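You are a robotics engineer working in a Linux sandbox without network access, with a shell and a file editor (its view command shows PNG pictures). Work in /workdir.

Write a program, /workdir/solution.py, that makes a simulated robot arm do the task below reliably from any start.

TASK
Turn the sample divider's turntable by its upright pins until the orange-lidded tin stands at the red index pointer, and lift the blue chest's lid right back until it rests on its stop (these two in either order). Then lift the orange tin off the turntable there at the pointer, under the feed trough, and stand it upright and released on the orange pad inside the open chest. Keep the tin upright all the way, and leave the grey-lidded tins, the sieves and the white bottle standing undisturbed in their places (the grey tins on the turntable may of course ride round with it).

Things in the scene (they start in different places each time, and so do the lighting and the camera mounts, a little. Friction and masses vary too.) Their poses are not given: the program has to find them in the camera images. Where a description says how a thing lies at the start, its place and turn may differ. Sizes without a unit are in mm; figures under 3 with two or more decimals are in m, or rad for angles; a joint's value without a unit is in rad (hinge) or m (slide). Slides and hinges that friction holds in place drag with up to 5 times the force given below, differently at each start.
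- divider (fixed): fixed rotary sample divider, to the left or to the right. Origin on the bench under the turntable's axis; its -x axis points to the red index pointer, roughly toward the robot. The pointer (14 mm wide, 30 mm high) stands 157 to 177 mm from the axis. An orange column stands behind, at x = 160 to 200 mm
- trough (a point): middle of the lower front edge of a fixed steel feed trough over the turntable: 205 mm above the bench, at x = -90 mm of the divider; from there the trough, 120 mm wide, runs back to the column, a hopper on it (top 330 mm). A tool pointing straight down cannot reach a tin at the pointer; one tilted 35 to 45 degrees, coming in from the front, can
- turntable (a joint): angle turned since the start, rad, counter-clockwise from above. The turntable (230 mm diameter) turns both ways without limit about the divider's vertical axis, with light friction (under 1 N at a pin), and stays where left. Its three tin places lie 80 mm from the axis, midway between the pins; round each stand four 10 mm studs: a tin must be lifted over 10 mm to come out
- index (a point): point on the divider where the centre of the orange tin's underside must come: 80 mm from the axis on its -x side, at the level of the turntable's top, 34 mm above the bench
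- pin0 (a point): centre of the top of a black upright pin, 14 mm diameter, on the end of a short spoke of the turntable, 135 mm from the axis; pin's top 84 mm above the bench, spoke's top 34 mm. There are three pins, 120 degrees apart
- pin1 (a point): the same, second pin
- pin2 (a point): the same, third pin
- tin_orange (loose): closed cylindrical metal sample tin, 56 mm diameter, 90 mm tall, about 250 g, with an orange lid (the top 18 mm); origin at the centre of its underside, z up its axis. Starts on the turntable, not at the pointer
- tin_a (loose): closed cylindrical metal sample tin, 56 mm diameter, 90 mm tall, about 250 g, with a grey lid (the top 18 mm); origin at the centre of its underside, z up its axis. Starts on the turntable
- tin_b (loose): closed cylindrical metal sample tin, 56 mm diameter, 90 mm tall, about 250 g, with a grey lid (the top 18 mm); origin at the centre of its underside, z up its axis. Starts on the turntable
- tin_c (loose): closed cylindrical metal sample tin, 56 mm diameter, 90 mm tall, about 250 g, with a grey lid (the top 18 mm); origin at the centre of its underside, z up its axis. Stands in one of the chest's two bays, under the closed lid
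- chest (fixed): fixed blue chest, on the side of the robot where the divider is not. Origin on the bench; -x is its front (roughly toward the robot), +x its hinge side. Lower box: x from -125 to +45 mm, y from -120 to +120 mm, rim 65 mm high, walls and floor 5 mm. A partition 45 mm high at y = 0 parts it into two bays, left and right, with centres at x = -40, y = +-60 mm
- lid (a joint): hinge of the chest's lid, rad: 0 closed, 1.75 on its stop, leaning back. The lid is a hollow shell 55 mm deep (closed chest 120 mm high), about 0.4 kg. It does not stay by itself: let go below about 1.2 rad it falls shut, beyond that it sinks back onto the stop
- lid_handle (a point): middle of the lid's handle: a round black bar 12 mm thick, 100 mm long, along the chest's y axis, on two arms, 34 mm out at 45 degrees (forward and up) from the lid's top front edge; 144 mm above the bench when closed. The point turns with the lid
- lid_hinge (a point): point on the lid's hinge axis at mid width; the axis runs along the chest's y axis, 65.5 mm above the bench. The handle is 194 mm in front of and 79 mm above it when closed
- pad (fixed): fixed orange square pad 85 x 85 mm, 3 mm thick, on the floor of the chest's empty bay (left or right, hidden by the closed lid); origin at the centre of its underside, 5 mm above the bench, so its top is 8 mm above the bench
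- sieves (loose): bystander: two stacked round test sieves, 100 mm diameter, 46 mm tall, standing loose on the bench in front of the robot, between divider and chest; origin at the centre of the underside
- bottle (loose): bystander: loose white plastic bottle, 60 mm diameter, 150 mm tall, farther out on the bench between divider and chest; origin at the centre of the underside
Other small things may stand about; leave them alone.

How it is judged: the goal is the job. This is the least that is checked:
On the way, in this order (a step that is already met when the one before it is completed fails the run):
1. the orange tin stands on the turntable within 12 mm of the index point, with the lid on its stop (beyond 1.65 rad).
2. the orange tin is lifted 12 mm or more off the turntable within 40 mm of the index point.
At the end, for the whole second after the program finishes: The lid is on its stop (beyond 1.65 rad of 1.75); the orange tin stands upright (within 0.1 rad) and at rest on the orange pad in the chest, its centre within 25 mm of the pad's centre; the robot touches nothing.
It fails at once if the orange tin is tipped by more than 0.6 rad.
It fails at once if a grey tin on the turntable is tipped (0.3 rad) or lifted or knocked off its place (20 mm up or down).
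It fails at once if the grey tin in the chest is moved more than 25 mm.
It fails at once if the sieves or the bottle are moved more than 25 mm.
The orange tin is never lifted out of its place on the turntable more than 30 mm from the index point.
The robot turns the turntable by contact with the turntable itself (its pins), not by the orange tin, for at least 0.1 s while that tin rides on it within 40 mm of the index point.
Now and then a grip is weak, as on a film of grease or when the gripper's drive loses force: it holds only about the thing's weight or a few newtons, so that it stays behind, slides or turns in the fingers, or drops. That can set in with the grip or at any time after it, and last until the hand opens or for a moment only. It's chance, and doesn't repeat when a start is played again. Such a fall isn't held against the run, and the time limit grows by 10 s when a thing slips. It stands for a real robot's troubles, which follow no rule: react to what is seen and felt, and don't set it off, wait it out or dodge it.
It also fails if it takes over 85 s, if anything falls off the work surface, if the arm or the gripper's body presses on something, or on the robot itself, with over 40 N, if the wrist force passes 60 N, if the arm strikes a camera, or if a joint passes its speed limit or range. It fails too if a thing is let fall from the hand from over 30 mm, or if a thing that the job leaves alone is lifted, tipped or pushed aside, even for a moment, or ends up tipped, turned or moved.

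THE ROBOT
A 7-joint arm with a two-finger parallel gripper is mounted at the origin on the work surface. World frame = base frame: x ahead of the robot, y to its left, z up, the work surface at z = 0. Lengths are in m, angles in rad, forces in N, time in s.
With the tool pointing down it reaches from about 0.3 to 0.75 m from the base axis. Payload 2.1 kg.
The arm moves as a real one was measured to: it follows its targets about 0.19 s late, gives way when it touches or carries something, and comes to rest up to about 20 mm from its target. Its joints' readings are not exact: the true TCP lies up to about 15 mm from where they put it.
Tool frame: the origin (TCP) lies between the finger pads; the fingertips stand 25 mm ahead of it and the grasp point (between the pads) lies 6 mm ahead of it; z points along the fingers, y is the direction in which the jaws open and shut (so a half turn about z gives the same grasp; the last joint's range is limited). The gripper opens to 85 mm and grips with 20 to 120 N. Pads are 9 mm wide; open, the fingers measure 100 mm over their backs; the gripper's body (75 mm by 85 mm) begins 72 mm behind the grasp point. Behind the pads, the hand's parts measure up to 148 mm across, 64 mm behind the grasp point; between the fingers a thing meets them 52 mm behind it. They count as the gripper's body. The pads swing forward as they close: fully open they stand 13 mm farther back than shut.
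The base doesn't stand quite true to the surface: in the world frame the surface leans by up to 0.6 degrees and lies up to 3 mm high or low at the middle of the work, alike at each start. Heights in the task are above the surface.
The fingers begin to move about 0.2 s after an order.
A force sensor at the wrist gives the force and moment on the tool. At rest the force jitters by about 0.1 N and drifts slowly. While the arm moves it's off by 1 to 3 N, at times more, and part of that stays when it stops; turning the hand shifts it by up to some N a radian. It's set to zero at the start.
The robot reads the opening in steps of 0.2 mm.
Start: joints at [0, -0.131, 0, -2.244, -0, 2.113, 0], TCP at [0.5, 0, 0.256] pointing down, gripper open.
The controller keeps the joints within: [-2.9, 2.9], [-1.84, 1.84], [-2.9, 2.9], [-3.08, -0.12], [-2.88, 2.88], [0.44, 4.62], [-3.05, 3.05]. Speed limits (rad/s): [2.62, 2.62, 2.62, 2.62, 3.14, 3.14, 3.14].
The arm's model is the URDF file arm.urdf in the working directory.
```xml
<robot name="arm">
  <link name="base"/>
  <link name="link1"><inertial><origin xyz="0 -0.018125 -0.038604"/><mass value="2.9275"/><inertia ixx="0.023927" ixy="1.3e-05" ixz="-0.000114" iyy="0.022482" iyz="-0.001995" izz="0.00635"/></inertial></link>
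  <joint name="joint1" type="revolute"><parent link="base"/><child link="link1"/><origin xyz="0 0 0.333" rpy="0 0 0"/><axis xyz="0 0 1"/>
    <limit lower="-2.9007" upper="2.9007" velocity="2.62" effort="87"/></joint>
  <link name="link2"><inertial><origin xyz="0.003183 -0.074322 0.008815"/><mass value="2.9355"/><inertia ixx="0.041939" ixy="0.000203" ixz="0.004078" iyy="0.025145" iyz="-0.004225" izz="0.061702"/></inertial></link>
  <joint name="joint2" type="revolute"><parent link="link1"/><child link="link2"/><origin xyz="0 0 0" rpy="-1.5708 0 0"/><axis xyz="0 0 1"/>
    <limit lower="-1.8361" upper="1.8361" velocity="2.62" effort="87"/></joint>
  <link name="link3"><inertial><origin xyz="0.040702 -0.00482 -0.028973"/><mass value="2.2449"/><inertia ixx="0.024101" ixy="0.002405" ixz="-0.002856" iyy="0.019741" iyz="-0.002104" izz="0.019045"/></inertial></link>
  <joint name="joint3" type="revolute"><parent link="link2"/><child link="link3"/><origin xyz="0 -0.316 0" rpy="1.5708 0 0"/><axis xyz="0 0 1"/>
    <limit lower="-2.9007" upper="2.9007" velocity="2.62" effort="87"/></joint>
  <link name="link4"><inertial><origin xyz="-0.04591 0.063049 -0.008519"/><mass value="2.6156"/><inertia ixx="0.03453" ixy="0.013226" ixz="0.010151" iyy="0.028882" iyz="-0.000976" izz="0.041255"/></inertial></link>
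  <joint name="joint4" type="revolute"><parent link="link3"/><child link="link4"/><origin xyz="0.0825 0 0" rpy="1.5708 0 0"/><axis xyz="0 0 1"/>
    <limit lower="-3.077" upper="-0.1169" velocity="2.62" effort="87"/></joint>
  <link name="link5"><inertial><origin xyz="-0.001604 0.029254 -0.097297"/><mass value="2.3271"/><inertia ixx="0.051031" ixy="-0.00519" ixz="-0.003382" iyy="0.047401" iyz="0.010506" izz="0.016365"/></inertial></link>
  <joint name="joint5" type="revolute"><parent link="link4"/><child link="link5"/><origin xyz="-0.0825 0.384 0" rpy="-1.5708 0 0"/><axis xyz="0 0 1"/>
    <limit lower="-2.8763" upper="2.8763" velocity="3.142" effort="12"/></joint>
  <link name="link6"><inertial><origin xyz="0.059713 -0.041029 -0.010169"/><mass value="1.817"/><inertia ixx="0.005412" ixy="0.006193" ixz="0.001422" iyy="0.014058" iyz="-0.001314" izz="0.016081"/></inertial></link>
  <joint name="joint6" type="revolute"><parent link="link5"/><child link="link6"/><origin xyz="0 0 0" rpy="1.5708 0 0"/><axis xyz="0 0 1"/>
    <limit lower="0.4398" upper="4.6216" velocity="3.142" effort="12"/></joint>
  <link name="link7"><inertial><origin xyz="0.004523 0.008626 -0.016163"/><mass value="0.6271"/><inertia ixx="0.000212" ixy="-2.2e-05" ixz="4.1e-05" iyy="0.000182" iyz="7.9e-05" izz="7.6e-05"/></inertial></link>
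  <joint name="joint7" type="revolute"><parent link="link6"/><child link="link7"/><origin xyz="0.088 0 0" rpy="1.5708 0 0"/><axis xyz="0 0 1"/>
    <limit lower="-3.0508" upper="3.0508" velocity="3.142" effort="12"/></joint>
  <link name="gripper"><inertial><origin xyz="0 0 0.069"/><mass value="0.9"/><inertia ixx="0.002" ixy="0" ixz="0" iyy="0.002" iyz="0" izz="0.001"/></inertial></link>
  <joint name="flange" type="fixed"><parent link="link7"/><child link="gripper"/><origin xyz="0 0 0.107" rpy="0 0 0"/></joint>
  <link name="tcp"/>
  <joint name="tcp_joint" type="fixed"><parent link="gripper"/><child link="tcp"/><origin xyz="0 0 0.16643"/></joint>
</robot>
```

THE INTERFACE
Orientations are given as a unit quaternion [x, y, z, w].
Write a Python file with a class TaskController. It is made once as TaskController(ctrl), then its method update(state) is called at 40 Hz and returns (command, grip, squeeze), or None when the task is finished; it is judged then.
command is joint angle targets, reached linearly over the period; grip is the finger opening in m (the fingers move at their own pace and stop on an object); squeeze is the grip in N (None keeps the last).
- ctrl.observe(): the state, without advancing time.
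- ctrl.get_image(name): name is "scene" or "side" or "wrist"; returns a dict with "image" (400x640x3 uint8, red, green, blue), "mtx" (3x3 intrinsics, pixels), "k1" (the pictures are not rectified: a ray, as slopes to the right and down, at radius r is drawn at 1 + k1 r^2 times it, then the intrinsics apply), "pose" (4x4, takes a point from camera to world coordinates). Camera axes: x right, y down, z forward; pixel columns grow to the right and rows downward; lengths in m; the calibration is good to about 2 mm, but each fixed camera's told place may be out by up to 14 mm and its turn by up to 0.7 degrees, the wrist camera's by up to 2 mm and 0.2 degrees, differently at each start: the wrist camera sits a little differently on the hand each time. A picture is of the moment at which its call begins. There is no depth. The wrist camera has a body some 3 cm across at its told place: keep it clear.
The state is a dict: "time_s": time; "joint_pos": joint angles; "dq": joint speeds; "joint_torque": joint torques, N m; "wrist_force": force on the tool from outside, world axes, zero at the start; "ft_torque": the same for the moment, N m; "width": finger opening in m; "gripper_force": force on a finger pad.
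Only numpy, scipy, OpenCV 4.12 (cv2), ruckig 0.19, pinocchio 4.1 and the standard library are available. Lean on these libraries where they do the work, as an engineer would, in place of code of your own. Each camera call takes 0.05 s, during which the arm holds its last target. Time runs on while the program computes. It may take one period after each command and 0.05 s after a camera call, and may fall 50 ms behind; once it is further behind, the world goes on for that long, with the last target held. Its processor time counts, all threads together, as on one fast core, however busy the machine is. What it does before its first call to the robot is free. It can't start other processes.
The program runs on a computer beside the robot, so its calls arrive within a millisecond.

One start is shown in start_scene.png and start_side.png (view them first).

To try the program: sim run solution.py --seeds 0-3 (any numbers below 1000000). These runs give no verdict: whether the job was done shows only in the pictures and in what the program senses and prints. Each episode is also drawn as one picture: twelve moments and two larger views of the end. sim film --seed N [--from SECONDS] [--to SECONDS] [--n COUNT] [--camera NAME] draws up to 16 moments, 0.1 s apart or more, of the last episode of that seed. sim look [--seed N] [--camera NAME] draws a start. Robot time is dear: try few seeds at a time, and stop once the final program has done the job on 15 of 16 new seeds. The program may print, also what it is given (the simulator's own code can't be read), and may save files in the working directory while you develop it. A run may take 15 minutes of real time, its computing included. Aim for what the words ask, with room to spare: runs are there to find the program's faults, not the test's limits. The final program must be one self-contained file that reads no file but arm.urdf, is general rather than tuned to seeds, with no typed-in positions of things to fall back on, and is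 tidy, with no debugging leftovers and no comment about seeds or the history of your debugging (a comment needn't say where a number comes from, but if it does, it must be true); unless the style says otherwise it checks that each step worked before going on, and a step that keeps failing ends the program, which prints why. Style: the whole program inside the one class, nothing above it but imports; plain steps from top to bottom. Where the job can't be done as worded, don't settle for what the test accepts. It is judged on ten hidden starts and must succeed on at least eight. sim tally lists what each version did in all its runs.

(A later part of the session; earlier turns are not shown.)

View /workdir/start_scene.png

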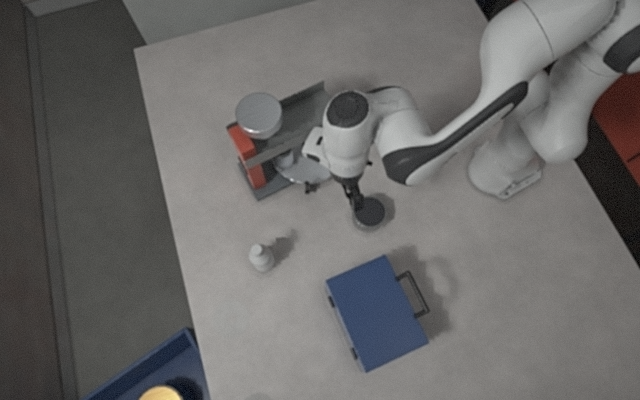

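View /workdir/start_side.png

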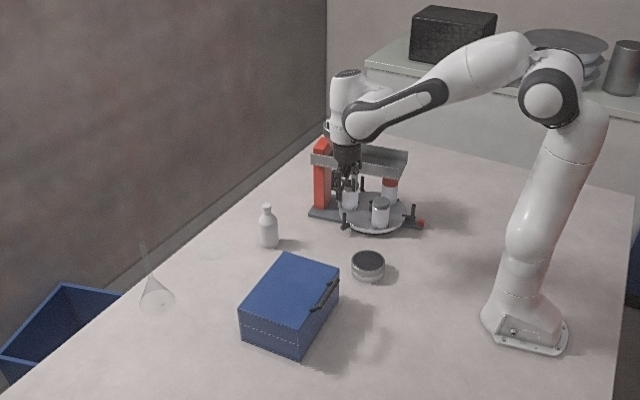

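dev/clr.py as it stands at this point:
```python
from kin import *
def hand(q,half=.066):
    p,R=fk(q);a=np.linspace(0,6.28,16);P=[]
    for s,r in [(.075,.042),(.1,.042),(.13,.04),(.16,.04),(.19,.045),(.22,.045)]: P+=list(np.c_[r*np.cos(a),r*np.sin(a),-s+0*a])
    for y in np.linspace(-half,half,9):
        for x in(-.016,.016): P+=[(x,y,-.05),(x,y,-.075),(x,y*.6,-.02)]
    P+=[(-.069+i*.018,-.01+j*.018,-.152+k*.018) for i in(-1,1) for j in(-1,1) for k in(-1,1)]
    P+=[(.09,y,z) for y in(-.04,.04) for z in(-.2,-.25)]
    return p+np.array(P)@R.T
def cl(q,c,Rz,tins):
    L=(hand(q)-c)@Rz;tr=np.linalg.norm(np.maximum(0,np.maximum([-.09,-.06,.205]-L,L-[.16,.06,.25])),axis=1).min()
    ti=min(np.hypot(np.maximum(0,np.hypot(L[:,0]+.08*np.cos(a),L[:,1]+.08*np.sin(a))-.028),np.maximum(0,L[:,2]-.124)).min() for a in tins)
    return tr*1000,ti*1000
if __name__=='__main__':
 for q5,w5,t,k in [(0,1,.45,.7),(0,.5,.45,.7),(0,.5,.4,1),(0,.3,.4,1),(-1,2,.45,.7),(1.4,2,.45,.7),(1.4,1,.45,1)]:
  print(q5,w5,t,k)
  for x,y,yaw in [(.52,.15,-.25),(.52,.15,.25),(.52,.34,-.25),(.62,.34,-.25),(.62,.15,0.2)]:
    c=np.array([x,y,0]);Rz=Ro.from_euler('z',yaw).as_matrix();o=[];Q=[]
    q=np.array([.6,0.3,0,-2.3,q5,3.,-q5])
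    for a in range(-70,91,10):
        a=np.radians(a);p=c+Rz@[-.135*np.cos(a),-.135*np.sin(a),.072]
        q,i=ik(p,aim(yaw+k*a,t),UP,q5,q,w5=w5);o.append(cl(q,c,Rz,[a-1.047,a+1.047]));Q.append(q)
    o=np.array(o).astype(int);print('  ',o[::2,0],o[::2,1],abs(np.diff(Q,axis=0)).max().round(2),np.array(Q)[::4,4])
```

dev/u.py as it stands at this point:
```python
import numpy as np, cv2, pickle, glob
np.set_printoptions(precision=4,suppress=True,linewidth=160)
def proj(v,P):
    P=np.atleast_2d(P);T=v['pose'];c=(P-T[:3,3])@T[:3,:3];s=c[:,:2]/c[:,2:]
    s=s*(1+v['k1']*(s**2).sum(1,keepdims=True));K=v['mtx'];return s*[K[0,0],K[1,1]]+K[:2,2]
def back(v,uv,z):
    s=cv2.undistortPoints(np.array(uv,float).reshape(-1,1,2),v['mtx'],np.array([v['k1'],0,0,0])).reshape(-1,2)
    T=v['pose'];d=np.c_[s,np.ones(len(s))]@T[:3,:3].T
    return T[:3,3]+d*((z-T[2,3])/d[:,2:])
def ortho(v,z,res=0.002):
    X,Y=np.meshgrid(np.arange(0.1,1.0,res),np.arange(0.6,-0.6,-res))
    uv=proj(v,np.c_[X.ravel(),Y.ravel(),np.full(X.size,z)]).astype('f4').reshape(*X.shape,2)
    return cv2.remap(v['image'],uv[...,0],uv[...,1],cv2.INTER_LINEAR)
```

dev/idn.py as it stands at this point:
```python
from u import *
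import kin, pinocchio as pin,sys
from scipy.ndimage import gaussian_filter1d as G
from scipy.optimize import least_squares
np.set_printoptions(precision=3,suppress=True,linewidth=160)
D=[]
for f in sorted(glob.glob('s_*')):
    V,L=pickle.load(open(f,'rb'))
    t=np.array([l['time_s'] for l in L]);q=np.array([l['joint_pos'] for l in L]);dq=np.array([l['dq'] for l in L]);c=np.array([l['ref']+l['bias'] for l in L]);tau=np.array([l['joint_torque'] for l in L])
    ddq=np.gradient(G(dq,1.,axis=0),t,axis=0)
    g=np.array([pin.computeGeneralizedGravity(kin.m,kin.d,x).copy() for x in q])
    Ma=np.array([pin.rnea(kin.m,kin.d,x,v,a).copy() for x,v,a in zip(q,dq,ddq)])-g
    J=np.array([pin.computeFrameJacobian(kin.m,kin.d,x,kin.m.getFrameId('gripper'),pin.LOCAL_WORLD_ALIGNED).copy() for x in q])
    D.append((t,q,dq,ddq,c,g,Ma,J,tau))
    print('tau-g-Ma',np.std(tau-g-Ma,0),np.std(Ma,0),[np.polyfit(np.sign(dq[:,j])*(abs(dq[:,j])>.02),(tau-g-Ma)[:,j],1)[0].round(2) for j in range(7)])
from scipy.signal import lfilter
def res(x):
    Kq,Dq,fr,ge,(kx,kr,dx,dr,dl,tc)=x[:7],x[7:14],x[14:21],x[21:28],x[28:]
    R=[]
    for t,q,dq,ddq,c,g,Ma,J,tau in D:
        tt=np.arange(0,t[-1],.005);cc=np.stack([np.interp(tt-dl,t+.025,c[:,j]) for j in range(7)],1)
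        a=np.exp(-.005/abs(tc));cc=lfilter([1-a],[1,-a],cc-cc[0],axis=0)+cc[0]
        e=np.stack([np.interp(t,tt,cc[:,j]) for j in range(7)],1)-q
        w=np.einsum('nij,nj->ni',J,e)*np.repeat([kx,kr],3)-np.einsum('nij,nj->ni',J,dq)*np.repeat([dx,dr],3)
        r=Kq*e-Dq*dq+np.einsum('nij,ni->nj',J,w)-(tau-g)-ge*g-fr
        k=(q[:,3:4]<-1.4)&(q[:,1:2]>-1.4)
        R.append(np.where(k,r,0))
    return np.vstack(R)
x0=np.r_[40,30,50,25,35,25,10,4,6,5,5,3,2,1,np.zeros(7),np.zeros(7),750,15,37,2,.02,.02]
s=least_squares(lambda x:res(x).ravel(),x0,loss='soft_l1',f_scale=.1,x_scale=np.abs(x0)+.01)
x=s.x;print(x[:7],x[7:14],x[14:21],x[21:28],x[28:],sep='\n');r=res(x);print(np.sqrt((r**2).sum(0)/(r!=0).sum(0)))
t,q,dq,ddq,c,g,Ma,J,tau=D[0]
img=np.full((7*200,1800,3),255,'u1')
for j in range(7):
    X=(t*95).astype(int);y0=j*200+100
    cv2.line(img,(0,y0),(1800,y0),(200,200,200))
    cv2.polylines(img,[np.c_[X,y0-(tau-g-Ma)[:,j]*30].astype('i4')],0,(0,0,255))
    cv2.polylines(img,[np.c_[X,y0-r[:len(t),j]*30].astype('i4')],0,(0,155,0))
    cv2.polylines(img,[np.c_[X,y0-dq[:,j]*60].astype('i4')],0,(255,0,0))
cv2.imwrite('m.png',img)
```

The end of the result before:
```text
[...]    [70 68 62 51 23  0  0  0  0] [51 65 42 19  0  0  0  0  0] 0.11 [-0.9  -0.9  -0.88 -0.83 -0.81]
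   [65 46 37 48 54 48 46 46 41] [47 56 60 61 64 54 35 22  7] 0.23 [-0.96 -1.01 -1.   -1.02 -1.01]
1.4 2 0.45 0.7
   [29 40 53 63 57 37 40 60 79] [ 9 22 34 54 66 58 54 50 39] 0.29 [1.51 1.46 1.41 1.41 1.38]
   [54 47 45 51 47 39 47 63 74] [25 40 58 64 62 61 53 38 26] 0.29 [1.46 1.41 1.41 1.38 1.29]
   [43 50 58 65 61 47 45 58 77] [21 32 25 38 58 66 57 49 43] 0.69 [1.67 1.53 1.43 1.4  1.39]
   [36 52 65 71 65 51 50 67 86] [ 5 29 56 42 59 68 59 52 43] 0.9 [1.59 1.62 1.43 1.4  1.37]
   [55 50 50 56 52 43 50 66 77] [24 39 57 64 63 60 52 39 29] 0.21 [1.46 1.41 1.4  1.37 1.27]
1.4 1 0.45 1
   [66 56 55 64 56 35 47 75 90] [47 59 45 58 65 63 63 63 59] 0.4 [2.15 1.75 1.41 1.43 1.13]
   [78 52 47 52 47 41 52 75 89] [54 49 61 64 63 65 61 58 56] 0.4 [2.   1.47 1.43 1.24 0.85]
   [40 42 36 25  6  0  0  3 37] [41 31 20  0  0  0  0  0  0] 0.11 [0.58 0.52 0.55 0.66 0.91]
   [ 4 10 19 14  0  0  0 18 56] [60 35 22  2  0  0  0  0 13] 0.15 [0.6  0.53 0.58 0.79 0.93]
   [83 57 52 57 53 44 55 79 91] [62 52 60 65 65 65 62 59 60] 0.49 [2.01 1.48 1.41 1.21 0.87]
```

```bash
cd /workdir/dev; cat > clr2.py <<'E'
from clr import *
import itertools
def att(y,t): return pin.rpy.rpyToMatrix(np.pi,-t,y)
def ik2(p,R,n,q5,q,w5,wy,wv,level=False):
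    q0=q;q=q.copy();W=np.array([0,0,2,0,w5,0,0]);post=np.array([0,0,0,0,q5,0,0]);Wr=np.array([2,2,wy])
    for i in range(50):
        J=pin.computeFrameJacobian(m,d,q,F,pin.LOCAL_WORLD_ALIGNED);M=pin.updateFramePlacement(m,d,F)
        y,z=M.rotation[:,1],M.rotation[:,2]
        over=np.clip(q,lo+.18,hi-.18)-q;wl=8.*(over!=0)
        A=np.vstack([J[:3]*1000,200*np.cross(y,n)@J[3:],200*level*np.cross(z,UP)@J[3:],Wr[:,None]*J[3:],np.diag(W),np.diag(wl),np.eye(7)*wv,np.eye(7)*.5])
        b=np.r_[(p-.006*z-M.translation)*1000,-200*y@n,200*level*(R[2,2]-z[2]),Wr*pin.log3(R@M.rotation.T),W*(post-q),wl*over,wv*(q0-q),np.zeros(7)]
        dq=np.linalg.solve(A.T@A,A.T@b);q+=dq*min(1,.25/abs(dq).max())
        if abs(dq).max()<3e-4:break
    return q
if __name__=='__main__':
 cases=list(itertools.product((.52,.62),(.14,.25,.35),(-.25,.25)))
 for q5,w5,t,k,wy,wv in itertools.product((1.4,),(.7,1.5),(.45,.6),(.6,.9),(.4,.8),(0,1.)):
    o=[];D=[];QQ=[]
    for x,y,yaw in cases:
      c=np.array([x,y,0]);Rz=Ro.from_euler('z',yaw).as_matrix()
      for sg in(-1,1):
        q=np.array([np.arctan2(y,x)+.4,0.2,0,-2.6,q5,3.5,-.7]);Q=[]
        for a in range(0,71,10):
          a=np.radians(a*sg);p=c+Rz@[-.135*np.cos(a),-.135*np.sin(a),.072];b=np.arctan2(p[1],p[0])
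          q=ik2(p,att(b+np.clip(yaw+k*a-b,-1.1,1.1),t),UP,q5,q,w5,wy,wv*(a!=0));o.append(cl(q,c,Rz,[a-1.047,a+1.047]));Q.append(q)
        D.append(abs(np.diff(Q,axis=0)).max());QQ+=Q
    print(q5,w5,t,k,wy,wv,np.min(o,0).round(),round(max(D),2),np.max(QQ,0),np.min(QQ,0)[3])
E
python3 clr2.py
```

```text
1.4 0.7 0.45 0.6 0.4 0 [0. 3.] 0.73 [ 1.1   0.72  0.   -1.75  1.47  3.51 -0.6 ] -2.837489671466438
1.4 0.7 0.45 0.6 0.4 1.0 [0. 2.] 0.09 [ 1.1   0.73  0.01 -1.75  1.48  3.51 -0.59] -2.837489671466438
1.4 0.7 0.45 0.6 0.8 0 [26.  3.] 0.39 [ 1.16  1.14  0.11 -0.92  2.23  4.01 -0.55] -2.837534337877416
1.4 0.7 0.45 0.6 0.8 1.0 [11.  0.] 0.14 [ 1.16  0.85  0.02 -1.58  1.7   3.64 -0.55] -2.834622005143621
1.4 0.7 0.45 0.9 0.4 0 [0. 3.] 0.89 [ 1.1   0.72  0.   -1.75  1.48  3.53 -0.61] -2.837489671466438
1.4 0.7 0.45 0.9 0.4 1.0 [0. 2.] 0.1 [ 1.1   0.73  0.01 -1.75  1.48  3.51 -0.6 ] -2.837489671466438
1.4 0.7 0.45 0.9 0.8 0 [26.  3.] 0.4 [ 1.16  1.14  0.11 -0.92  2.23  4.01 -0.55] -2.8337653795447473
1.4 0.7 0.45 0.9 0.8 1.0 [11.  0.] 0.2 [ 1.16  0.85  0.02 -1.57  1.7   3.64 -0.55] -2.846408392178009
1.4 0.7 0.6 0.6 0.4 0 [0. 1.] 1.63 [ 1.17  0.77  0.   -1.7   1.48  3.7  -0.22] -2.8452036868022335
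1.4 0.7 0.6 0.6 0.4 1.0 [0. 0.] 0.08 [ 1.17  0.78  0.01 -1.71  1.49  3.7  -0.22] -2.843577341300336
1.4 0.7 0.6 0.6 0.8 0 [26.  0.] 1.61 [ 1.2   1.    0.06 -1.27  1.87  3.79 -0.24] -2.8861712095184915
1.4 0.7 0.6 0.6 0.8 1.0 [18.  0.] 0.26 [ 1.2   0.89  0.02 -1.54  1.65  3.74 -0.26] -2.8861712095184915
1.4 0.7 0.6 0.9 0.4 0 [0. 1.] 1.73 [ 1.17  0.77  0.   -1.7   1.49  3.7  -0.22] -2.847786462472259
1.4 0.7 0.6 0.9 0.4 1.0 [0. 0.] 0.09 [ 1.17  0.78  0.01 -1.71  1.49  3.7  -0.22] -2.843577341300336
1.4 0.7 0.6 0.9 0.8 0 [26.  0.] 1.7 [ 1.2   1.    0.06 -1.27  1.87  3.79 -0.25] -2.887236853032966
1.4 0.7 0.6 0.9 0.8 1.0 [22.  0.] 0.3 [ 1.2   0.89  0.02 -1.54  1.64  3.75 -0.27] -2.8861712095184915
1.4 1.5 0.45 0.6 0.4 0 [0. 2.] 0.59 [ 1.1   0.74  0.   -1.72  1.42  3.51 -0.6 ] -2.834124895237741
1.4 1.5 0.45 0.6 0.4 1.0 [0. 1.] 0.1 [ 1.1   0.74  0.01 -1.72  1.42  3.51 -0.58] -2.834124895237741
1.4 1.5 0.45 0.6 0.8 0 [5. 0.] 0.27 [ 1.16  0.82  0.   -1.65  1.47  3.62 -0.5 ] -2.8350995617508725
1.4 1.5 0.45 0.6 0.8 1.0 [5. 0.] 0.16 [ 1.16  0.82  0.02 -1.66  1.46  3.62 -0.51] -2.8350995617508725
1.4 1.5 0.45 0.9 0.4 0 [0. 2.] 0.83 [ 1.1   0.74  0.   -1.72  1.42  3.52 -0.6 ] -2.834124895237741
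1.4 1.5 0.45 0.9 0.4 1.0 [0. 1.] 0.11 [ 1.1   0.74  0.01 -1.72  1.42  3.51 -0.59] -2.834124895237741
1.4 1.5 0.45 0.9 0.8 0 [5. 0.] 0.36 [ 1.16  0.82  0.   -1.65  1.47  3.63 -0.49] -2.8351476595656644
1.4 1.5 0.45 0.9 0.8 1.0 [5. 0.] 0.23 [ 1.16  0.82  0.02 -1.66  1.46  3.62 -0.51] -2.838250776794525
1.4 1.5 0.6 0.6 0.4 0 [0. 1.] 1.74 [ 1.17  0.77  0.   -1.69  1.42  3.7  -0.24] -2.818630975589239
1.4 1.5 0.6 0.6 0.4 1.0 [0. 0.] 0.1 [ 1.17  0.78  0.01 -1.69  1.42  3.7  -0.23] -2.818630975589239
1.4 1.5 0.6 0.6 0.8 0 [19.  0.] 0.8 [ 1.2   0.87  0.01 -1.6   1.48  3.74 -0.27] -2.8387573414702447
1.4 1.5 0.6 0.6 0.8 1.0 [18.  0.] 0.24 [ 1.2   0.86  0.02 -1.62  1.46  3.74 -0.26] -2.8387573414702447
1.4 1.5 0.6 0.9 0.4 0 [0. 1.] 1.85 [ 1.17  0.77  0.   -1.69  1.42  3.7  -0.25] -2.818630975589239
1.4 1.5 0.6 0.9 0.4 1.0 [0. 0.] 0.1 [ 1.17  0.78  0.01 -1.69  1.42  3.7  -0.24] -2.818630975589239
1.4 1.5 0.6 0.9 0.8 0 [19.  0.] 1.05 [ 1.2   0.87  0.01 -1.6   1.48  3.75 -0.28] -2.839124299287259
1.4 1.5 0.6 0.9 0.8 1.0 [18.  0.] 0.3 [ 1.2   0.86  0.02 -1.62  1.45  3.74 -0.27] -2.8387573414702447
```

```bash
cd /workdir/dev; cat > clr3.py <<'E'
from clr2 import *
from multiprocessing import Pool
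cases=list(itertools.product((.52,.62),(.14,.25,.35),(-.25,.25)))
def ev(P):
    q5,sl,w5,t,k,wy,cl_=P;o=[];D=[];QQ=[]
    for x,y,yaw in cases:
      c=np.array([x,y,0]);Rz=Ro.from_euler('z',yaw).as_matrix()
      for sg in(-1,1):
        q=np.array([np.arctan2(y,x),0.2,0,-2.6,q5,3.0,-q5]);Q=[]
        for a in range(0,67,11):
          a=np.radians(a*sg);p=c+Rz@[-.135*np.cos(a),-.135*np.sin(a),.072];b=np.arctan2(p[1],p[0])
          q=ik2(p,att(b+np.clip(yaw+k*a-b,-cl_,cl_),t),UP,q5+sl*a,q,w5,wy,0);o.append(cl(q,c,Rz,[a-1.047,a+1.047]));Q.append(q)
        D.append(abs(np.diff(Q,axis=0)).max());QQ+=Q
    return np.min(o),P,np.min(o,0).round(),round(max(D),2),np.max(QQ,0),np.min(QQ,0)
if __name__=='__main__':
  R=Pool(4).map(ev,list(itertools.product((-1.,-1.4),(0,-.4),(1.5,),(.35,.5),(.7,1),(.4,1.),(1.2,1.7))))
  for r in sorted(R,key=lambda r:-r[0])[:22]: print(*r[1:])
E
OMP_NUM_THREADS=1 python3 clr3.py
```

```text
(-1.4, -0.4, 1.5, 0.5, 0.7, 1.0, 1.7) [36. 38.] 0.33 [ 0.94  1.04  0.1  -1.   -0.72  3.81  2.21] [-0.43 -0.07 -0.04 -2.83 -1.97  1.85  0.66]
(-1.4, -0.4, 1.5, 0.5, 1, 1.0, 1.7) [36. 38.] 0.35 [ 0.96  1.04  0.11 -1.   -0.72  4.01  2.28] [-0.44 -0.07 -0.09 -2.83 -2.08  1.85  0.56]
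(-1.4, -0.4, 1.5, 0.35, 0.7, 1.0, 1.7) [35. 34.] 0.3 [ 0.89  1.    0.14 -1.05 -0.66  3.76  2.1 ] [-0.38 -0.07 -0.07 -2.84 -2.02  1.91  0.84]
(-1.4, -0.4, 1.5, 0.35, 1, 1.0, 1.7) [35. 34.] 0.33 [ 0.9   1.    0.14 -1.05 -0.66  3.98  2.18] [-0.4  -0.07 -0.13 -2.84 -2.15  1.91  0.74]
(-1.0, -0.4, 1.5, 0.5, 1, 1.0, 1.7) [32. 41.] 0.36 [ 0.98  1.13  0.04 -0.8  -0.51  3.8   2.31] [-0.46 -0.08 -0.04 -2.91 -1.64  1.76  0.31]
(-1.0, 0, 1.5, 0.5, 1, 1.0, 1.7) [34. 29.] 0.46 [ 0.96  1.03  0.12 -1.03 -0.76  3.73  2.28] [-0.44 -0.08 -0.01 -2.91 -1.16  1.87  0.19]
(-1.0, -0.4, 1.5, 0.5, 0.7, 1.0, 1.7) [29. 33.] 0.37 [ 0.97  1.13  0.02 -0.8  -0.51  3.7   2.22] [-0.44 -0.08 -0.03 -2.91 -1.56  1.76  0.36]
(-1.0, -0.4, 1.5, 0.35, 1, 1.0, 1.7) [28. 35.] 0.25 [ 0.91  1.04  0.07 -0.95 -0.45  3.72  2.18] [-0.42 -0.09 -0.04 -2.9  -1.64  1.87  0.47]
(-1.0, -0.4, 1.5, 0.35, 0.7, 1.0, 1.7) [27. 28.] 0.29 [ 0.91  1.04  0.05 -0.95 -0.45  3.61  2.11] [-0.4  -0.08 -0.02 -2.9  -1.56  1.87  0.54]
(-1.4, 0, 1.5, 0.5, 1, 1.0, 1.7) [36. 25.] 0.45 [ 0.93  0.89  0.16 -1.33 -1.01  3.78  2.28] [-0.46 -0.07 -0.03 -2.83 -1.57  2.06  0.39]
(-1.4, 0, 1.5, 0.5, 0.7, 1.0, 1.7) [35. 25.] 0.34 [ 0.92  0.89  0.16 -1.33 -1.01  3.69  2.23] [-0.44 -0.08 -0.01 -2.83 -1.49  2.06  0.45]
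(-1.0, 0, 1.5, 0.5, 0.7, 1.0, 1.7) [33. 25.] 0.35 [ 0.95  1.03  0.12 -1.03 -0.76  3.67  2.21] [-0.4  -0.09 -0.01 -2.91 -1.1   1.87  0.23]
(-1.0, 0, 1.5, 0.35, 1, 1.0, 1.7) [33. 25.] 0.32 [ 0.9   0.99  0.15 -1.07 -0.69  3.64  2.18] [-0.4  -0.08 -0.   -2.91 -1.16  1.92  0.32]
(-1.0, -0.4, 1.5, 0.5, 0.7, 1.0, 1.2) [29. 24.] 0.26 [ 0.95  0.84  0.01 -1.35 -0.58  3.7   2.1 ] [-0.44 -0.08 -0.03 -2.91 -1.56  2.22  0.36]
(-1.0, -0.4, 1.5, 0.5, 1, 1.0, 1.2) [32. 24.] 0.36 [ 0.95  0.84  0.01 -1.35 -0.58  3.74  2.12] [-0.46 -0.08 -0.03 -2.91 -1.59  2.22  0.31]
(-1.4, 0, 1.5, 0.35, 0.7, 1.0, 1.7) [34. 24.] 0.24 [ 0.87  0.89  0.2  -1.31 -0.93  3.6   2.12] [-0.4  -0.07 -0.01 -2.84 -1.5   2.06  0.6 ]
(-1.4, 0, 1.5, 0.35, 1, 1.0, 1.7) [35. 24.] 0.3 [ 0.89  0.89  0.2  -1.31 -0.93  3.7   2.18] [-0.43 -0.07 -0.03 -2.84 -1.57  2.06  0.53]
(-1.0, -0.4, 1.5, 0.35, 0.7, 1.0, 1.2) [27. 24.] 0.18 [ 0.9   0.83  0.04 -1.35 -0.49  3.61  1.92] [-0.4  -0.08 -0.02 -2.9  -1.56  2.23  0.54]
(-1.0, -0.4, 1.5, 0.35, 1, 1.0, 1.2) [28. 24.] 0.25 [ 0.9   0.83  0.04 -1.35 -0.49  3.66  1.93] [-0.42 -0.09 -0.03 -2.9  -1.6   2.23  0.47]
(-1.4, -0.4, 1.5, 0.5, 1, 0.4, 1.7) [38. 23.] 1.34 [ 0.94  0.8   0.05 -1.46 -0.83  3.69  2.17] [-0.42 -0.09 -0.02 -2.85 -1.9   2.29  0.55]
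(-1.4, -0.4, 1.5, 0.5, 0.7, 0.4, 1.7) [35. 23.] 1.38 [ 0.92  0.8   0.05 -1.46 -0.83  3.64  2.11] [-0.41 -0.09 -0.01 -2.85 -1.89  2.29  0.57]
(-1.4, -0.4, 1.5, 0.35, 0.7, 1.0, 1.2) [35. 23.] 0.2 [ 0.88  0.8   0.09 -1.44 -0.75  3.76  2.01] [-0.38 -0.07 -0.07 -2.84 -2.02  2.29  0.84]
```

```bash
cd /workdir/dev; python3 -c "
from u import *
fs=sorted(glob.glob('s_*'));A=pickle.load(open(fs[0],'rb'))[0];B=pickle.load(open(fs[1],'rb'))[0]
z=lambda im,x,y:cv2.resize(im[y:y+330,x:x+300],None,fx=3,fy=3,interpolation=cv2.INTER_CUBIC)
cv2.imwrite('m.png',np.hstack([z(A['pick']['image'],160,10),z(B['pick']['image'],30,50)])[...,::-1])
"
```

View /workdir/dev/m.png

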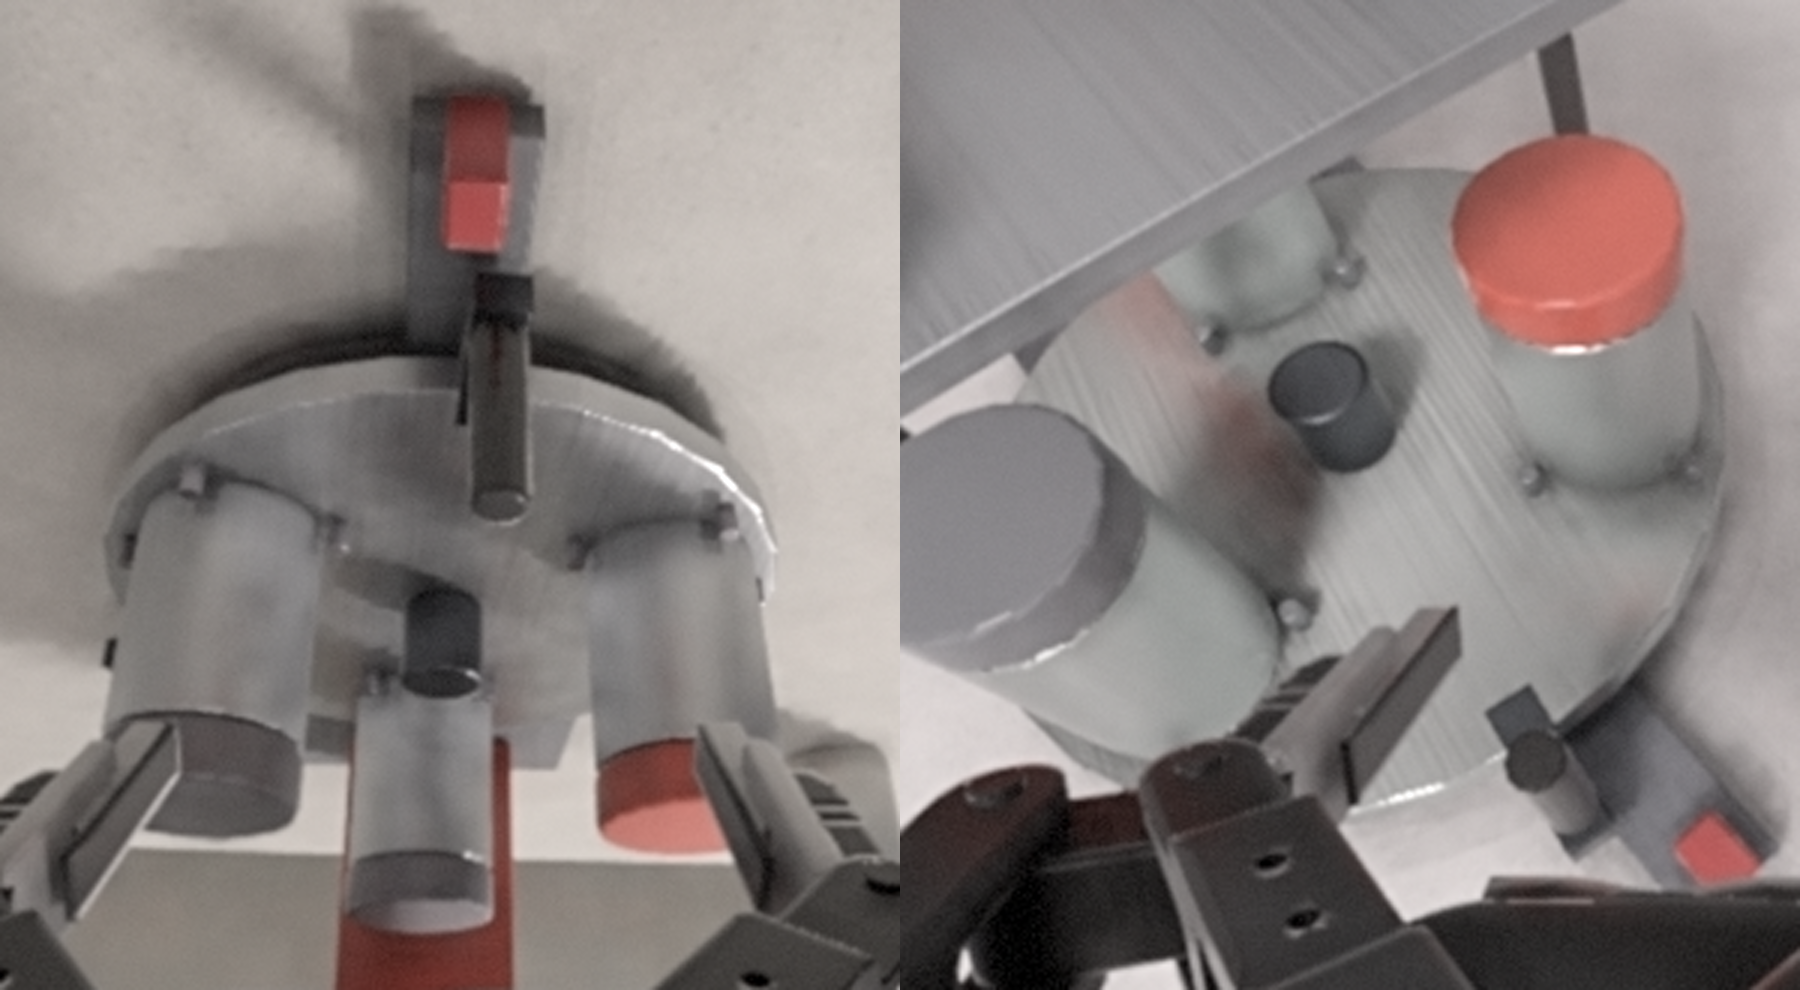

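```bash
cd /workdir/dev; cat > vis.py <<'E'
import numpy as np, cv2, pinocchio as pin
class Vis:
    HAND_OUTLINE = np.array([(0, 335), (50, 298), (105, 292), (150, 266), (205, 240), (228, 246), (228, 285),
                             (195, 325), (225, 336), (350, 336), (412, 330), (382, 285), (382, 244), (405, 240),
                             (455, 266), (480, 295), (535, 300), (640, 385), (640, 400), (0, 400)])
    @staticmethod
    def frame(x=0., y=0., z=0., yaw=0., pitch=0.):
        return pin.SE3(pin.rpy.rpyToMatrix(0., pitch, yaw), np.array([x, y, z], float)).homogeneous

    @staticmethod
    def apply(frame, points):
        return np.asarray(points) @ frame[:3, :3].T + frame[:3, 3]

    def divider_parts(self, angle):
        F = self.frame
        parts = [('can', F(z=.022), (.115, .115, .012)), ('can', F(z=.034), (.014, .014, .030)),
                 ('box', F(x=-.167, z=.008), (.010, .007, .022)), ('box', F(x=.18, z=.012), (.02, .04, .24)),
                 ('screen', F(x=.035, z=.205), (.125, .062, .04))]
        for k in range(3):
            tin, spoke = F(yaw=angle + k * 2 * np.pi / 3), F(yaw=angle + (k + .5) * 2 * np.pi / 3)
            parts += [('can', tin @ F(x=-.08, z=.034), (.028, .028, .072)),
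                      ('can', tin @ F(x=-.08, z=.106), (.028, .028, .018)),
                      ('can', spoke @ F(x=-.135, z=.034), (.007, .007, .05)),
                      ('box', spoke @ F(x=-.124, z=.024), (.019, .007, .01))]
        return parts

    def chest_parts(self, angle):
        F = self.frame
        lid = F(x=.045, z=.0655, pitch=angle)
        bar = pin.SE3(pin.rpy.rpyToMatrix(np.pi / 2, 0, 0), np.array([-.194, .05, .079])).homogeneous
        return [('box', F(x=-.04), (.085, .12, .065)), ('box', lid @ F(x=-.085), (.085, .12, .055)),
                ('can', lid @ bar, (.006, .006, .1))]

    def prepare(self, view):
        lab = cv2.cvtColor(view['image'].astype(np.float32) / 255, cv2.COLOR_RGB2Lab)
        view['lab'] = lab
        view['shade'] = cv2.GaussianBlur(lab * np.float32([1, 1.5, 1.5]), (0, 0), .8)
        free = np.zeros(lab.shape[:2], np.uint8)
        free[3:-3, 3:-3] = 1
        view['free'] = cv2.fillPoly(free, [self.HAND_OUTLINE], 0)
        return view

    @staticmethod
    def project(view, points):
        local = (points - view['pose'][:3, 3]) @ view['pose'][:3, :3]
        slope = local[..., :2] / np.maximum(local[..., 2:], 1e-3)
        slope = slope * (1 + view['k1'] * np.minimum((slope ** 2).sum(-1, keepdims=True), 3))
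        return slope * np.diag(view['mtx'])[:2] + view['mtx'][:2, 2]

    @staticmethod
    def on_level(view, pixels, height):
        slope = cv2.undistortPoints(np.asarray(pixels, float).reshape(-1, 1, 2), view['mtx'],
                                    np.array([view['k1'], 0, 0, 0])).reshape(-1, 2)
        eye, ray = view['pose'][:3, 3], np.c_[slope, np.ones(len(slope))] @ view['pose'][:3, :3].T
        return eye + ray * (height - eye[2]) / np.minimum(ray[:, 2:], -1e-3)

    def visible(self, view, pose, parts, points):
        pixels = np.clip(self.project(view, points), 0, (639, 399)).astype(int)
        seen = view['free'][pixels[:, 1], pixels[:, 0]] > 0
        for kind, place, (a, b, h) in parts:
            into = np.linalg.inv(pose @ place)
            start, eye = self.apply(into, points), self.apply(into, view['pose'][:3, 3])
            ray = eye - start + 1e-9
            low, high = (np.array([-a, -b, 0]) + 5e-4 - start) / ray, (np.array([a, b, h]) - 5e-4 - start) / ray
            enter, leave = np.minimum(low, high).max(1).clip(0), np.maximum(low, high).min(1).clip(None, 1)
            hit = enter < leave
            if kind == 'can':
                nearest = np.clip(-(start * ray)[:, :2].sum(1) / (ray[:, :2] ** 2).sum(1), enter, leave)
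                hit &= np.hypot(*(start + nearest[:, None] * ray)[:, :2].T) < a - 5e-4
            seen &= ~hit
        return seen

    def edges(self, view, pose, parts):
        points, tangents, owner = [], [], []
        for k, (kind, place, (a, b, h)) in enumerate(parts):
            lines = []
            if kind == 'box':
                corners = np.array([(a, b, 0), (-a, b, 0), (-a, -b, 0), (a, -b, 0)])
                for c, d in zip(corners, np.roll(corners, 1, 0)):
                    lines += [(c, d), (c + (0, 0, h), d + (0, 0, h)), (c, c + (0, 0, h))]
            elif kind == 'can':
                turn = np.linspace(0, 2 * np.pi, int(np.clip(a * 800, 10, 60)), endpoint=False)
                for z in (0, h):
                    points.append(np.c_[a * np.cos(turn), a * np.sin(turn), z + 0 * turn])
                    tangents.append(np.c_[-np.sin(turn), np.cos(turn), 0 * turn])
                eye = self.apply(np.linalg.inv(pose @ place), view['pose'][:3, 3])
                for side in (-1, 1):
                    t = np.arctan2(eye[1], eye[0]) + side * np.arccos(min(1, a / np.hypot(*eye[:2])))
                    foot = np.array([a * np.cos(t), a * np.sin(t), 0])
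                    lines.append((foot, foot + (0, 0, h)))
            for c, d in lines:
                length = np.linalg.norm(d - c)
                n = int(np.sqrt(length * 1500))
                points.append(c + (np.arange(n)[:, None] + .5) / n * (d - c))
                tangents.append(np.tile((d - c) / length, (n, 1)))
            owner += [k] * (sum(map(len, points)) - len(owner))
        points, tangents, owner = np.vstack(points), np.vstack(tangents), np.array(owner)
        seen = self.visible(view, pose, parts, self.placed(pose, parts, points, owner))
        return points[seen], tangents[seen], owner[seen]

    def placed(self, pose, parts, points, owner):
        frames = (pose @ np.array([part[1] for part in parts]))[owner]
        return np.einsum('nij,nj->ni', frames[:, :3, :3], points) + frames[:, :3, 3]

    def contrast(self, view, pose, parts, edges, reach):
        points, tangents, owner = edges
        pixels = self.project(view, self.placed(pose, parts, points, owner))
        along = self.project(view, self.placed(pose, parts, points + 1e-3 * tangents, owner)) - pixels
        along /= np.linalg.norm(along, axis=1, keepdims=True) + 1e-9
        across = along[:, ::-1] * (1, -1)
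        grid = pixels[:, None] + np.arange(-reach - 2, reach + 3)[:, None] * across[:, None]
        profile = sum(cv2.remap(view['shade'], (grid + s * along[:, None]).astype(np.float32), None,
                                cv2.INTER_LINEAR, borderMode=cv2.BORDER_REPLICATE) for s in (-1.5, 0, 1.5))
        return pixels, across, np.linalg.norm(profile[:, 2:] - profile[:, :-2], axis=2) / 6

    def match(self, view, pose, parts, reach, edges=None):
        edges = edges or self.edges(view, pose, parts)
        if len(edges[0]) < 20:
            return 0.
        step = self.contrast(view, pose, parts, edges, reach)[2][:, 1:-1].max(1)
        return np.mean(step ** 2 / (step ** 2 + 4))

    def fit(self, view, model, pose, angle, reaches, slack=(.03, .03, .01, .008, .008, .2, .2)):
        slack, change = np.array(slack), np.zeros(7)
        def moved(x):
            return pose @ pin.SE3(pin.exp3(x[3:6]), x[:3]).homogeneous, model(angle + x[6])
        for reach in reaches:
            state = moved(change)
            edges = self.edges(view, *state)
            if len(edges[0]) < 20:
                break
            pixels, across, step = self.contrast(view, *state, edges, reach)
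            left, mid, right = step[:, :-2], step[:, 1:-1], step[:, 2:]
            offsets = np.arange(-reach, reach + 1)
            merit = (mid >= np.maximum(left, right)) * mid / (mid + 3) * np.exp(-(offsets / reach) ** 2)
            best = np.arange(len(mid)), merit.argmax(1)
            offset = offsets[best[1]] + ((left - right) / (2 * (left + right - 2 * mid) - 1e-6))[best].clip(-.5, .5)
            trust = (merit[best] > 0) * mid[best] ** 2 / (mid[best] ** 2 + 4)
            jacobian = np.stack([((self.project(view, self.placed(*moved(change + d), edges[0], edges[2])) - pixels)
                                  * across).sum(1) / 1e-4 for d in np.eye(7) * 1e-4], 1)
            scale, delta = .3 + reach / 6, np.zeros(7)
            for _ in range(8):
                weight = trust / (1 + ((offset - jacobian @ delta) / scale) ** 2) / (9 * scale ** 2)
                delta = np.linalg.solve(jacobian.T * weight @ jacobian + np.diag(slack ** -2.),
                                        jacobian.T @ (weight * offset) - change / slack ** 2)
            change += delta
        return moved(change)[0], angle + change[6], self.match(view, *moved(change), 0)

    def blobs(self, view, colour):
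        _, a, b = cv2.split(cv2.blur(view['lab'], (3, 3)))
        mask = (b < -11) if colour == 'blue' else (a > 17) & (b > 5)
        count, labels = cv2.connectedComponents(mask.astype(np.uint8) * view['free'])
        areas = np.bincount(labels.ravel())
        return [np.argwhere(labels == k)[:, ::-1] for k in range(1, count) if areas[k] > 25]

    def find_divider(self, view, pointer, yaws):
        def pose_at(yaw): return self.frame(*pointer[:2], 0, yaw) @ self.frame(x=.167)
        angles = np.arange(-30, 30) * np.pi / 90
        models = [self.divider_parts(a) for a in angles]
        fixed = models[0][:5]
        edges = self.edges(view, pose_at(yaws.mean()), fixed)
        score = np.array([self.match(view, pose_at(y), fixed, 2, edges) for y in yaws])
        peaks = [k for k in np.argsort(-score) if score[k] == score[max(0, k - 2):k + 3].max()][:2]
        fits = []
        for k in peaks:
            pose = pose_at(yaws[k]); score = []
            for i, parts in enumerate(models):
                if i % 6 == 0: edges = self.edges(view, pose, models[i + 3])
                score.append(self.match(view, pose, parts, 2, edges))
            fits.append(self.fit(view, self.divider_parts, pose, angles[np.argmax(score)], (9, 6, 4, 3)))
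        return max(fits, key=lambda f: f[2])

def draw(V,view,pose,parts,k=2):
    im=cv2.resize(view['image'],None,fx=k,fy=k,interpolation=cv2.INTER_CUBIC)
    e=V.edges(view,pose,parts)
    for u in V.project(view,V.placed(pose,parts,e[0],e[2])): cv2.circle(im,tuple(((u+.5)*k-.5).round().astype(int).tolist()),1,(0,255,0),-1)
    return im
def desc(p,a,s): return '%s rpy %s ang %.3f score %.2f'%((p[:3,3]*1000).round(1),pin.rpy.matrixToRpy(p[:3,:3]).round(3),a,s)
E
cat > t1.py <<'E'
from u import *
from vis import *
import time
V=Vis();o=[]
for f in sorted(glob.glob('s_*')):
    W=pickle.load(open(f,'rb'))[0]
    for n in ('over','div','div2','pin','pick'):
        v=V.prepare(W[n]);t=time.time()
        P=[V.on_level(v,b,.022).mean(0) for b in V.blobs(v,'red')];p=min(P,key=lambda p:np.linalg.norm(p-W['pt']))
        r=V.find_divider(v,p,np.arange(-.6,.6,.025));r=V.fit(v,V.divider_parts,r[0],r[1],(3,2,2));print(n,desc(*r),round(time.time()-t,2))
        if n in('div2','pick'):o.append(draw(V,v,r[0],V.divider_parts(r[1]),3)[:1100,100:1400] )
cv2.imwrite('m.png',cv2.resize(np.vstack([np.hstack(o[:2]),np.hstack(o[2:])]),None,fx=.75,fy=.75,interpolation=cv2.INTER_AREA)[...,::-1])
E
OMP_NUM_THREADS=1 python3 t1.py
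```

View /workdir/dev/m.png

```text
over [ 530.  -265.8   10.6] rpy [-0.001 -0.006 -0.024] ang 1.006 score 0.69 0.49
div [ 541.3 -264.1    8.5] rpy [ 0.001 -0.009 -0.027] ang 0.995 score 0.67 0.49
div2 [ 536.7 -265.6    8.4] rpy [-0.001 -0.006 -0.019] ang 0.990 score 0.59 0.49
pin [ 534.1 -266.     6.9] rpy [ 0.001 -0.005 -0.019] ang 0.984 score 0.61 0.38
pick [ 524.1 -260.5    2.1] rpy [-0.005  0.008  0.005] ang 0.992 score 0.67 0.45
over [ 578.4 -198.1    8.6] rpy [-0.002 -0.002  0.13 ] ang 0.912 score 0.57 0.35
div [ 581.1 -192.2    5.8] rpy [ 0.001 -0.005  0.127] ang 0.905 score 0.57 0.33
div2 [ 577.2 -195.1    7.1] rpy [0.001 0.002 0.128] ang 0.910 score 0.57 0.3
pin [ 576.5 -194.2    6.8] rpy [ 0.    -0.008  0.134] ang 0.908 score 0.56 0.31
pick [ 570.2 -180.6    2.4] rpy [ 0.003 -0.004  0.163] ang 0.908 score 0.63 0.32
```

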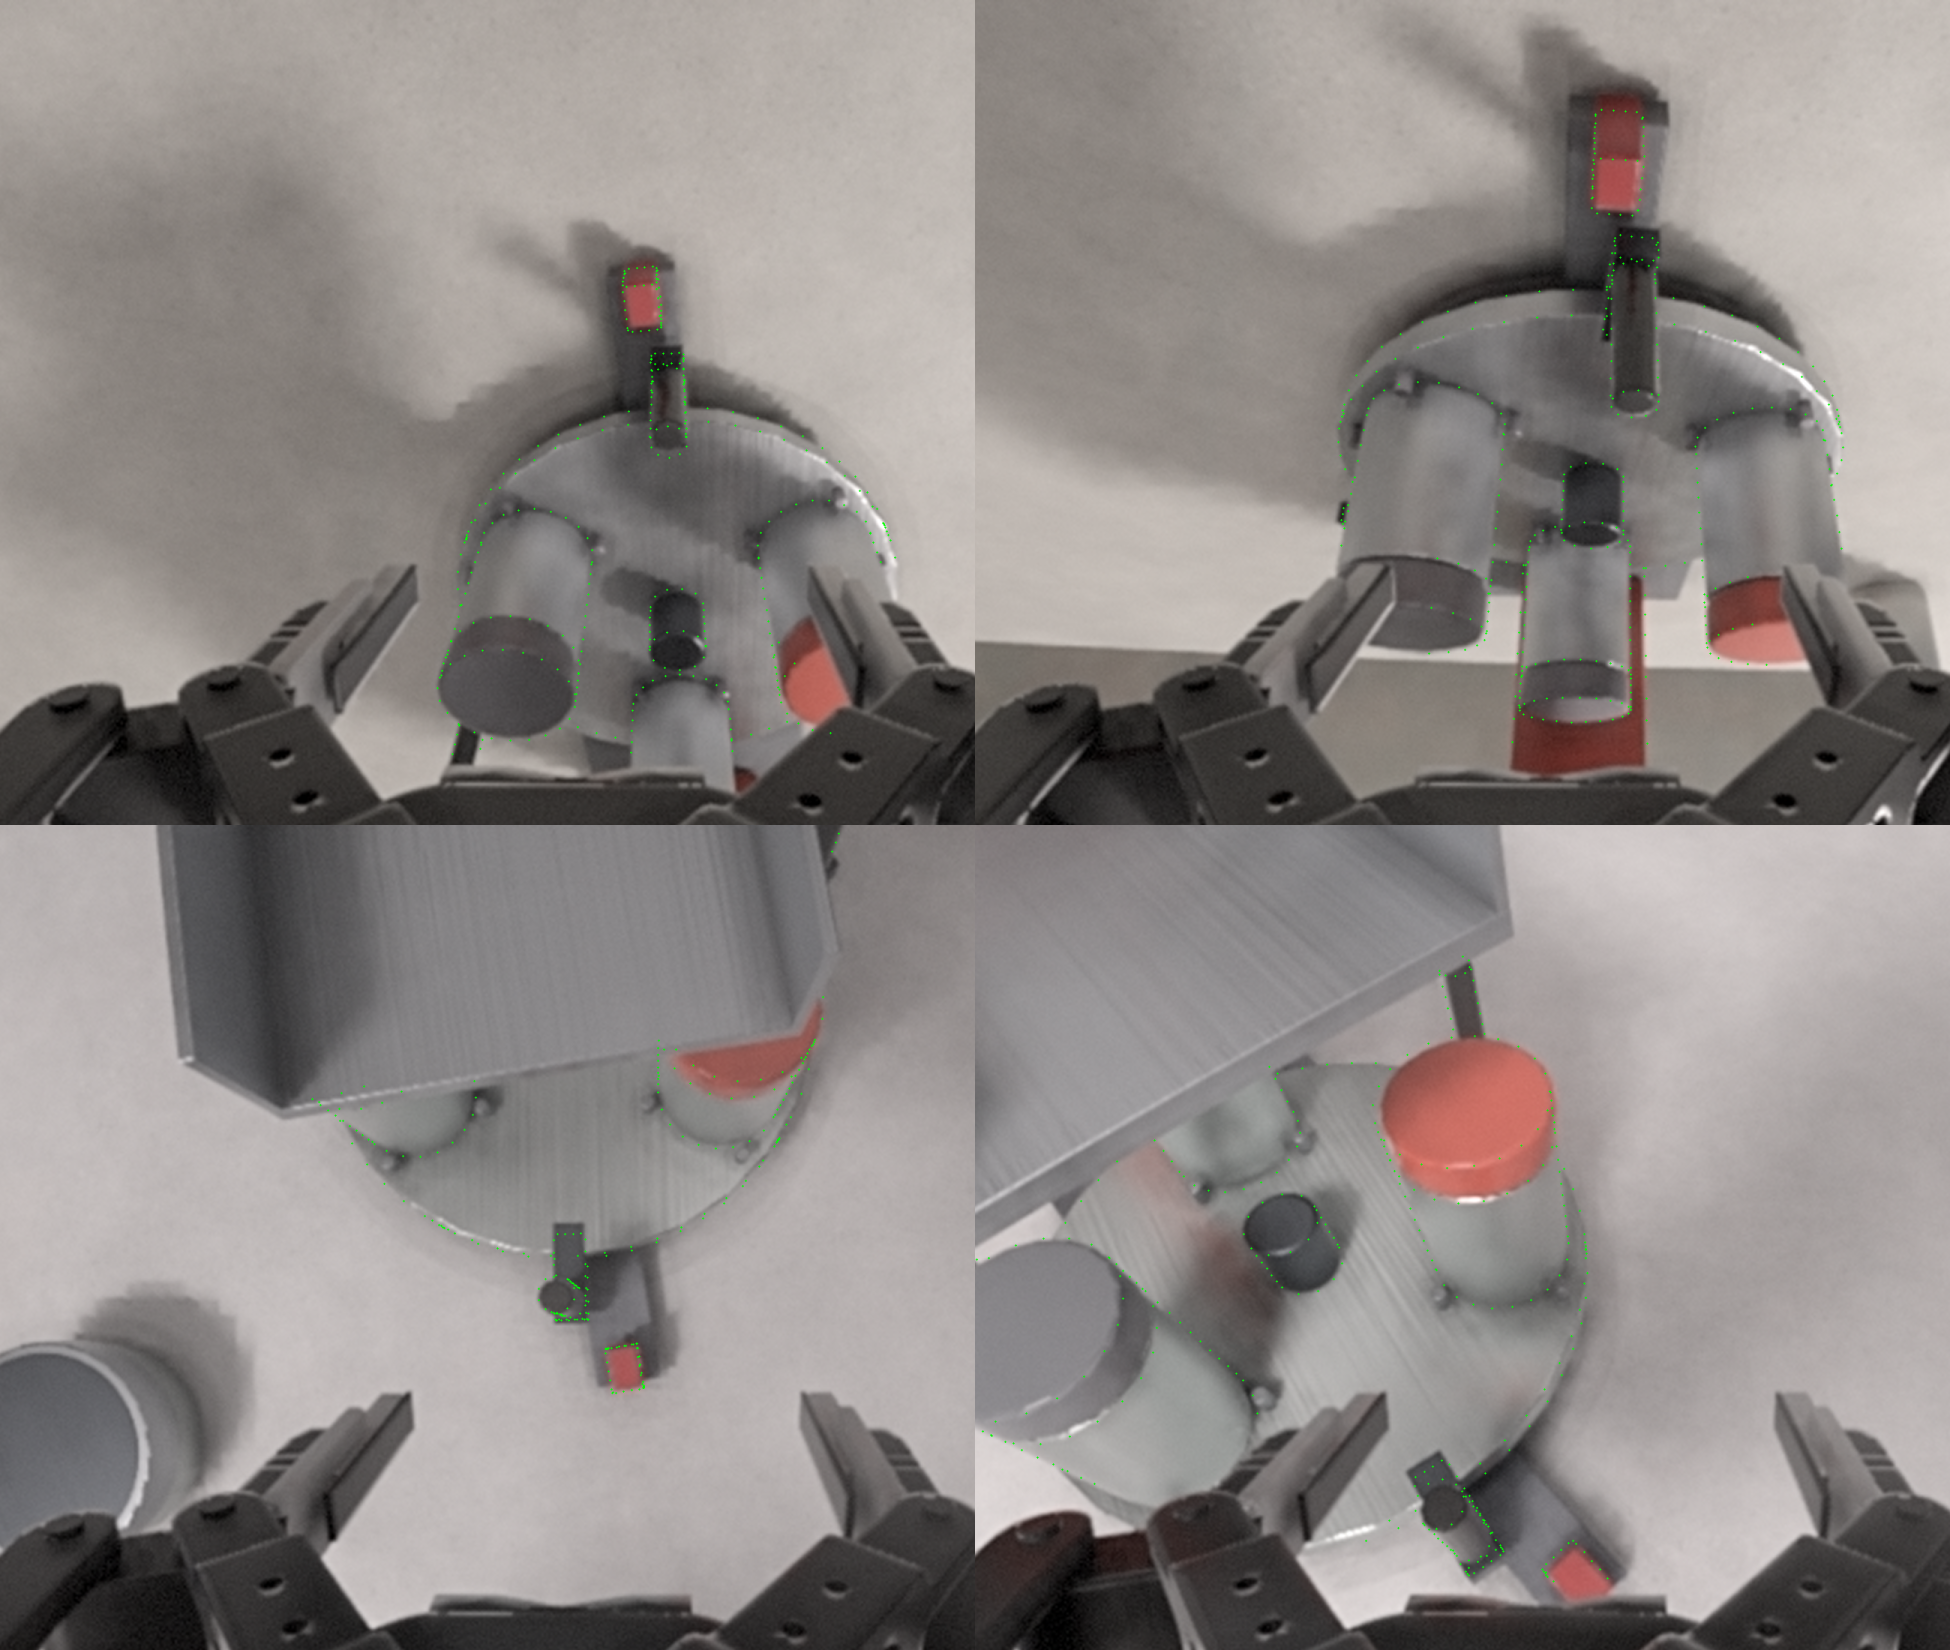

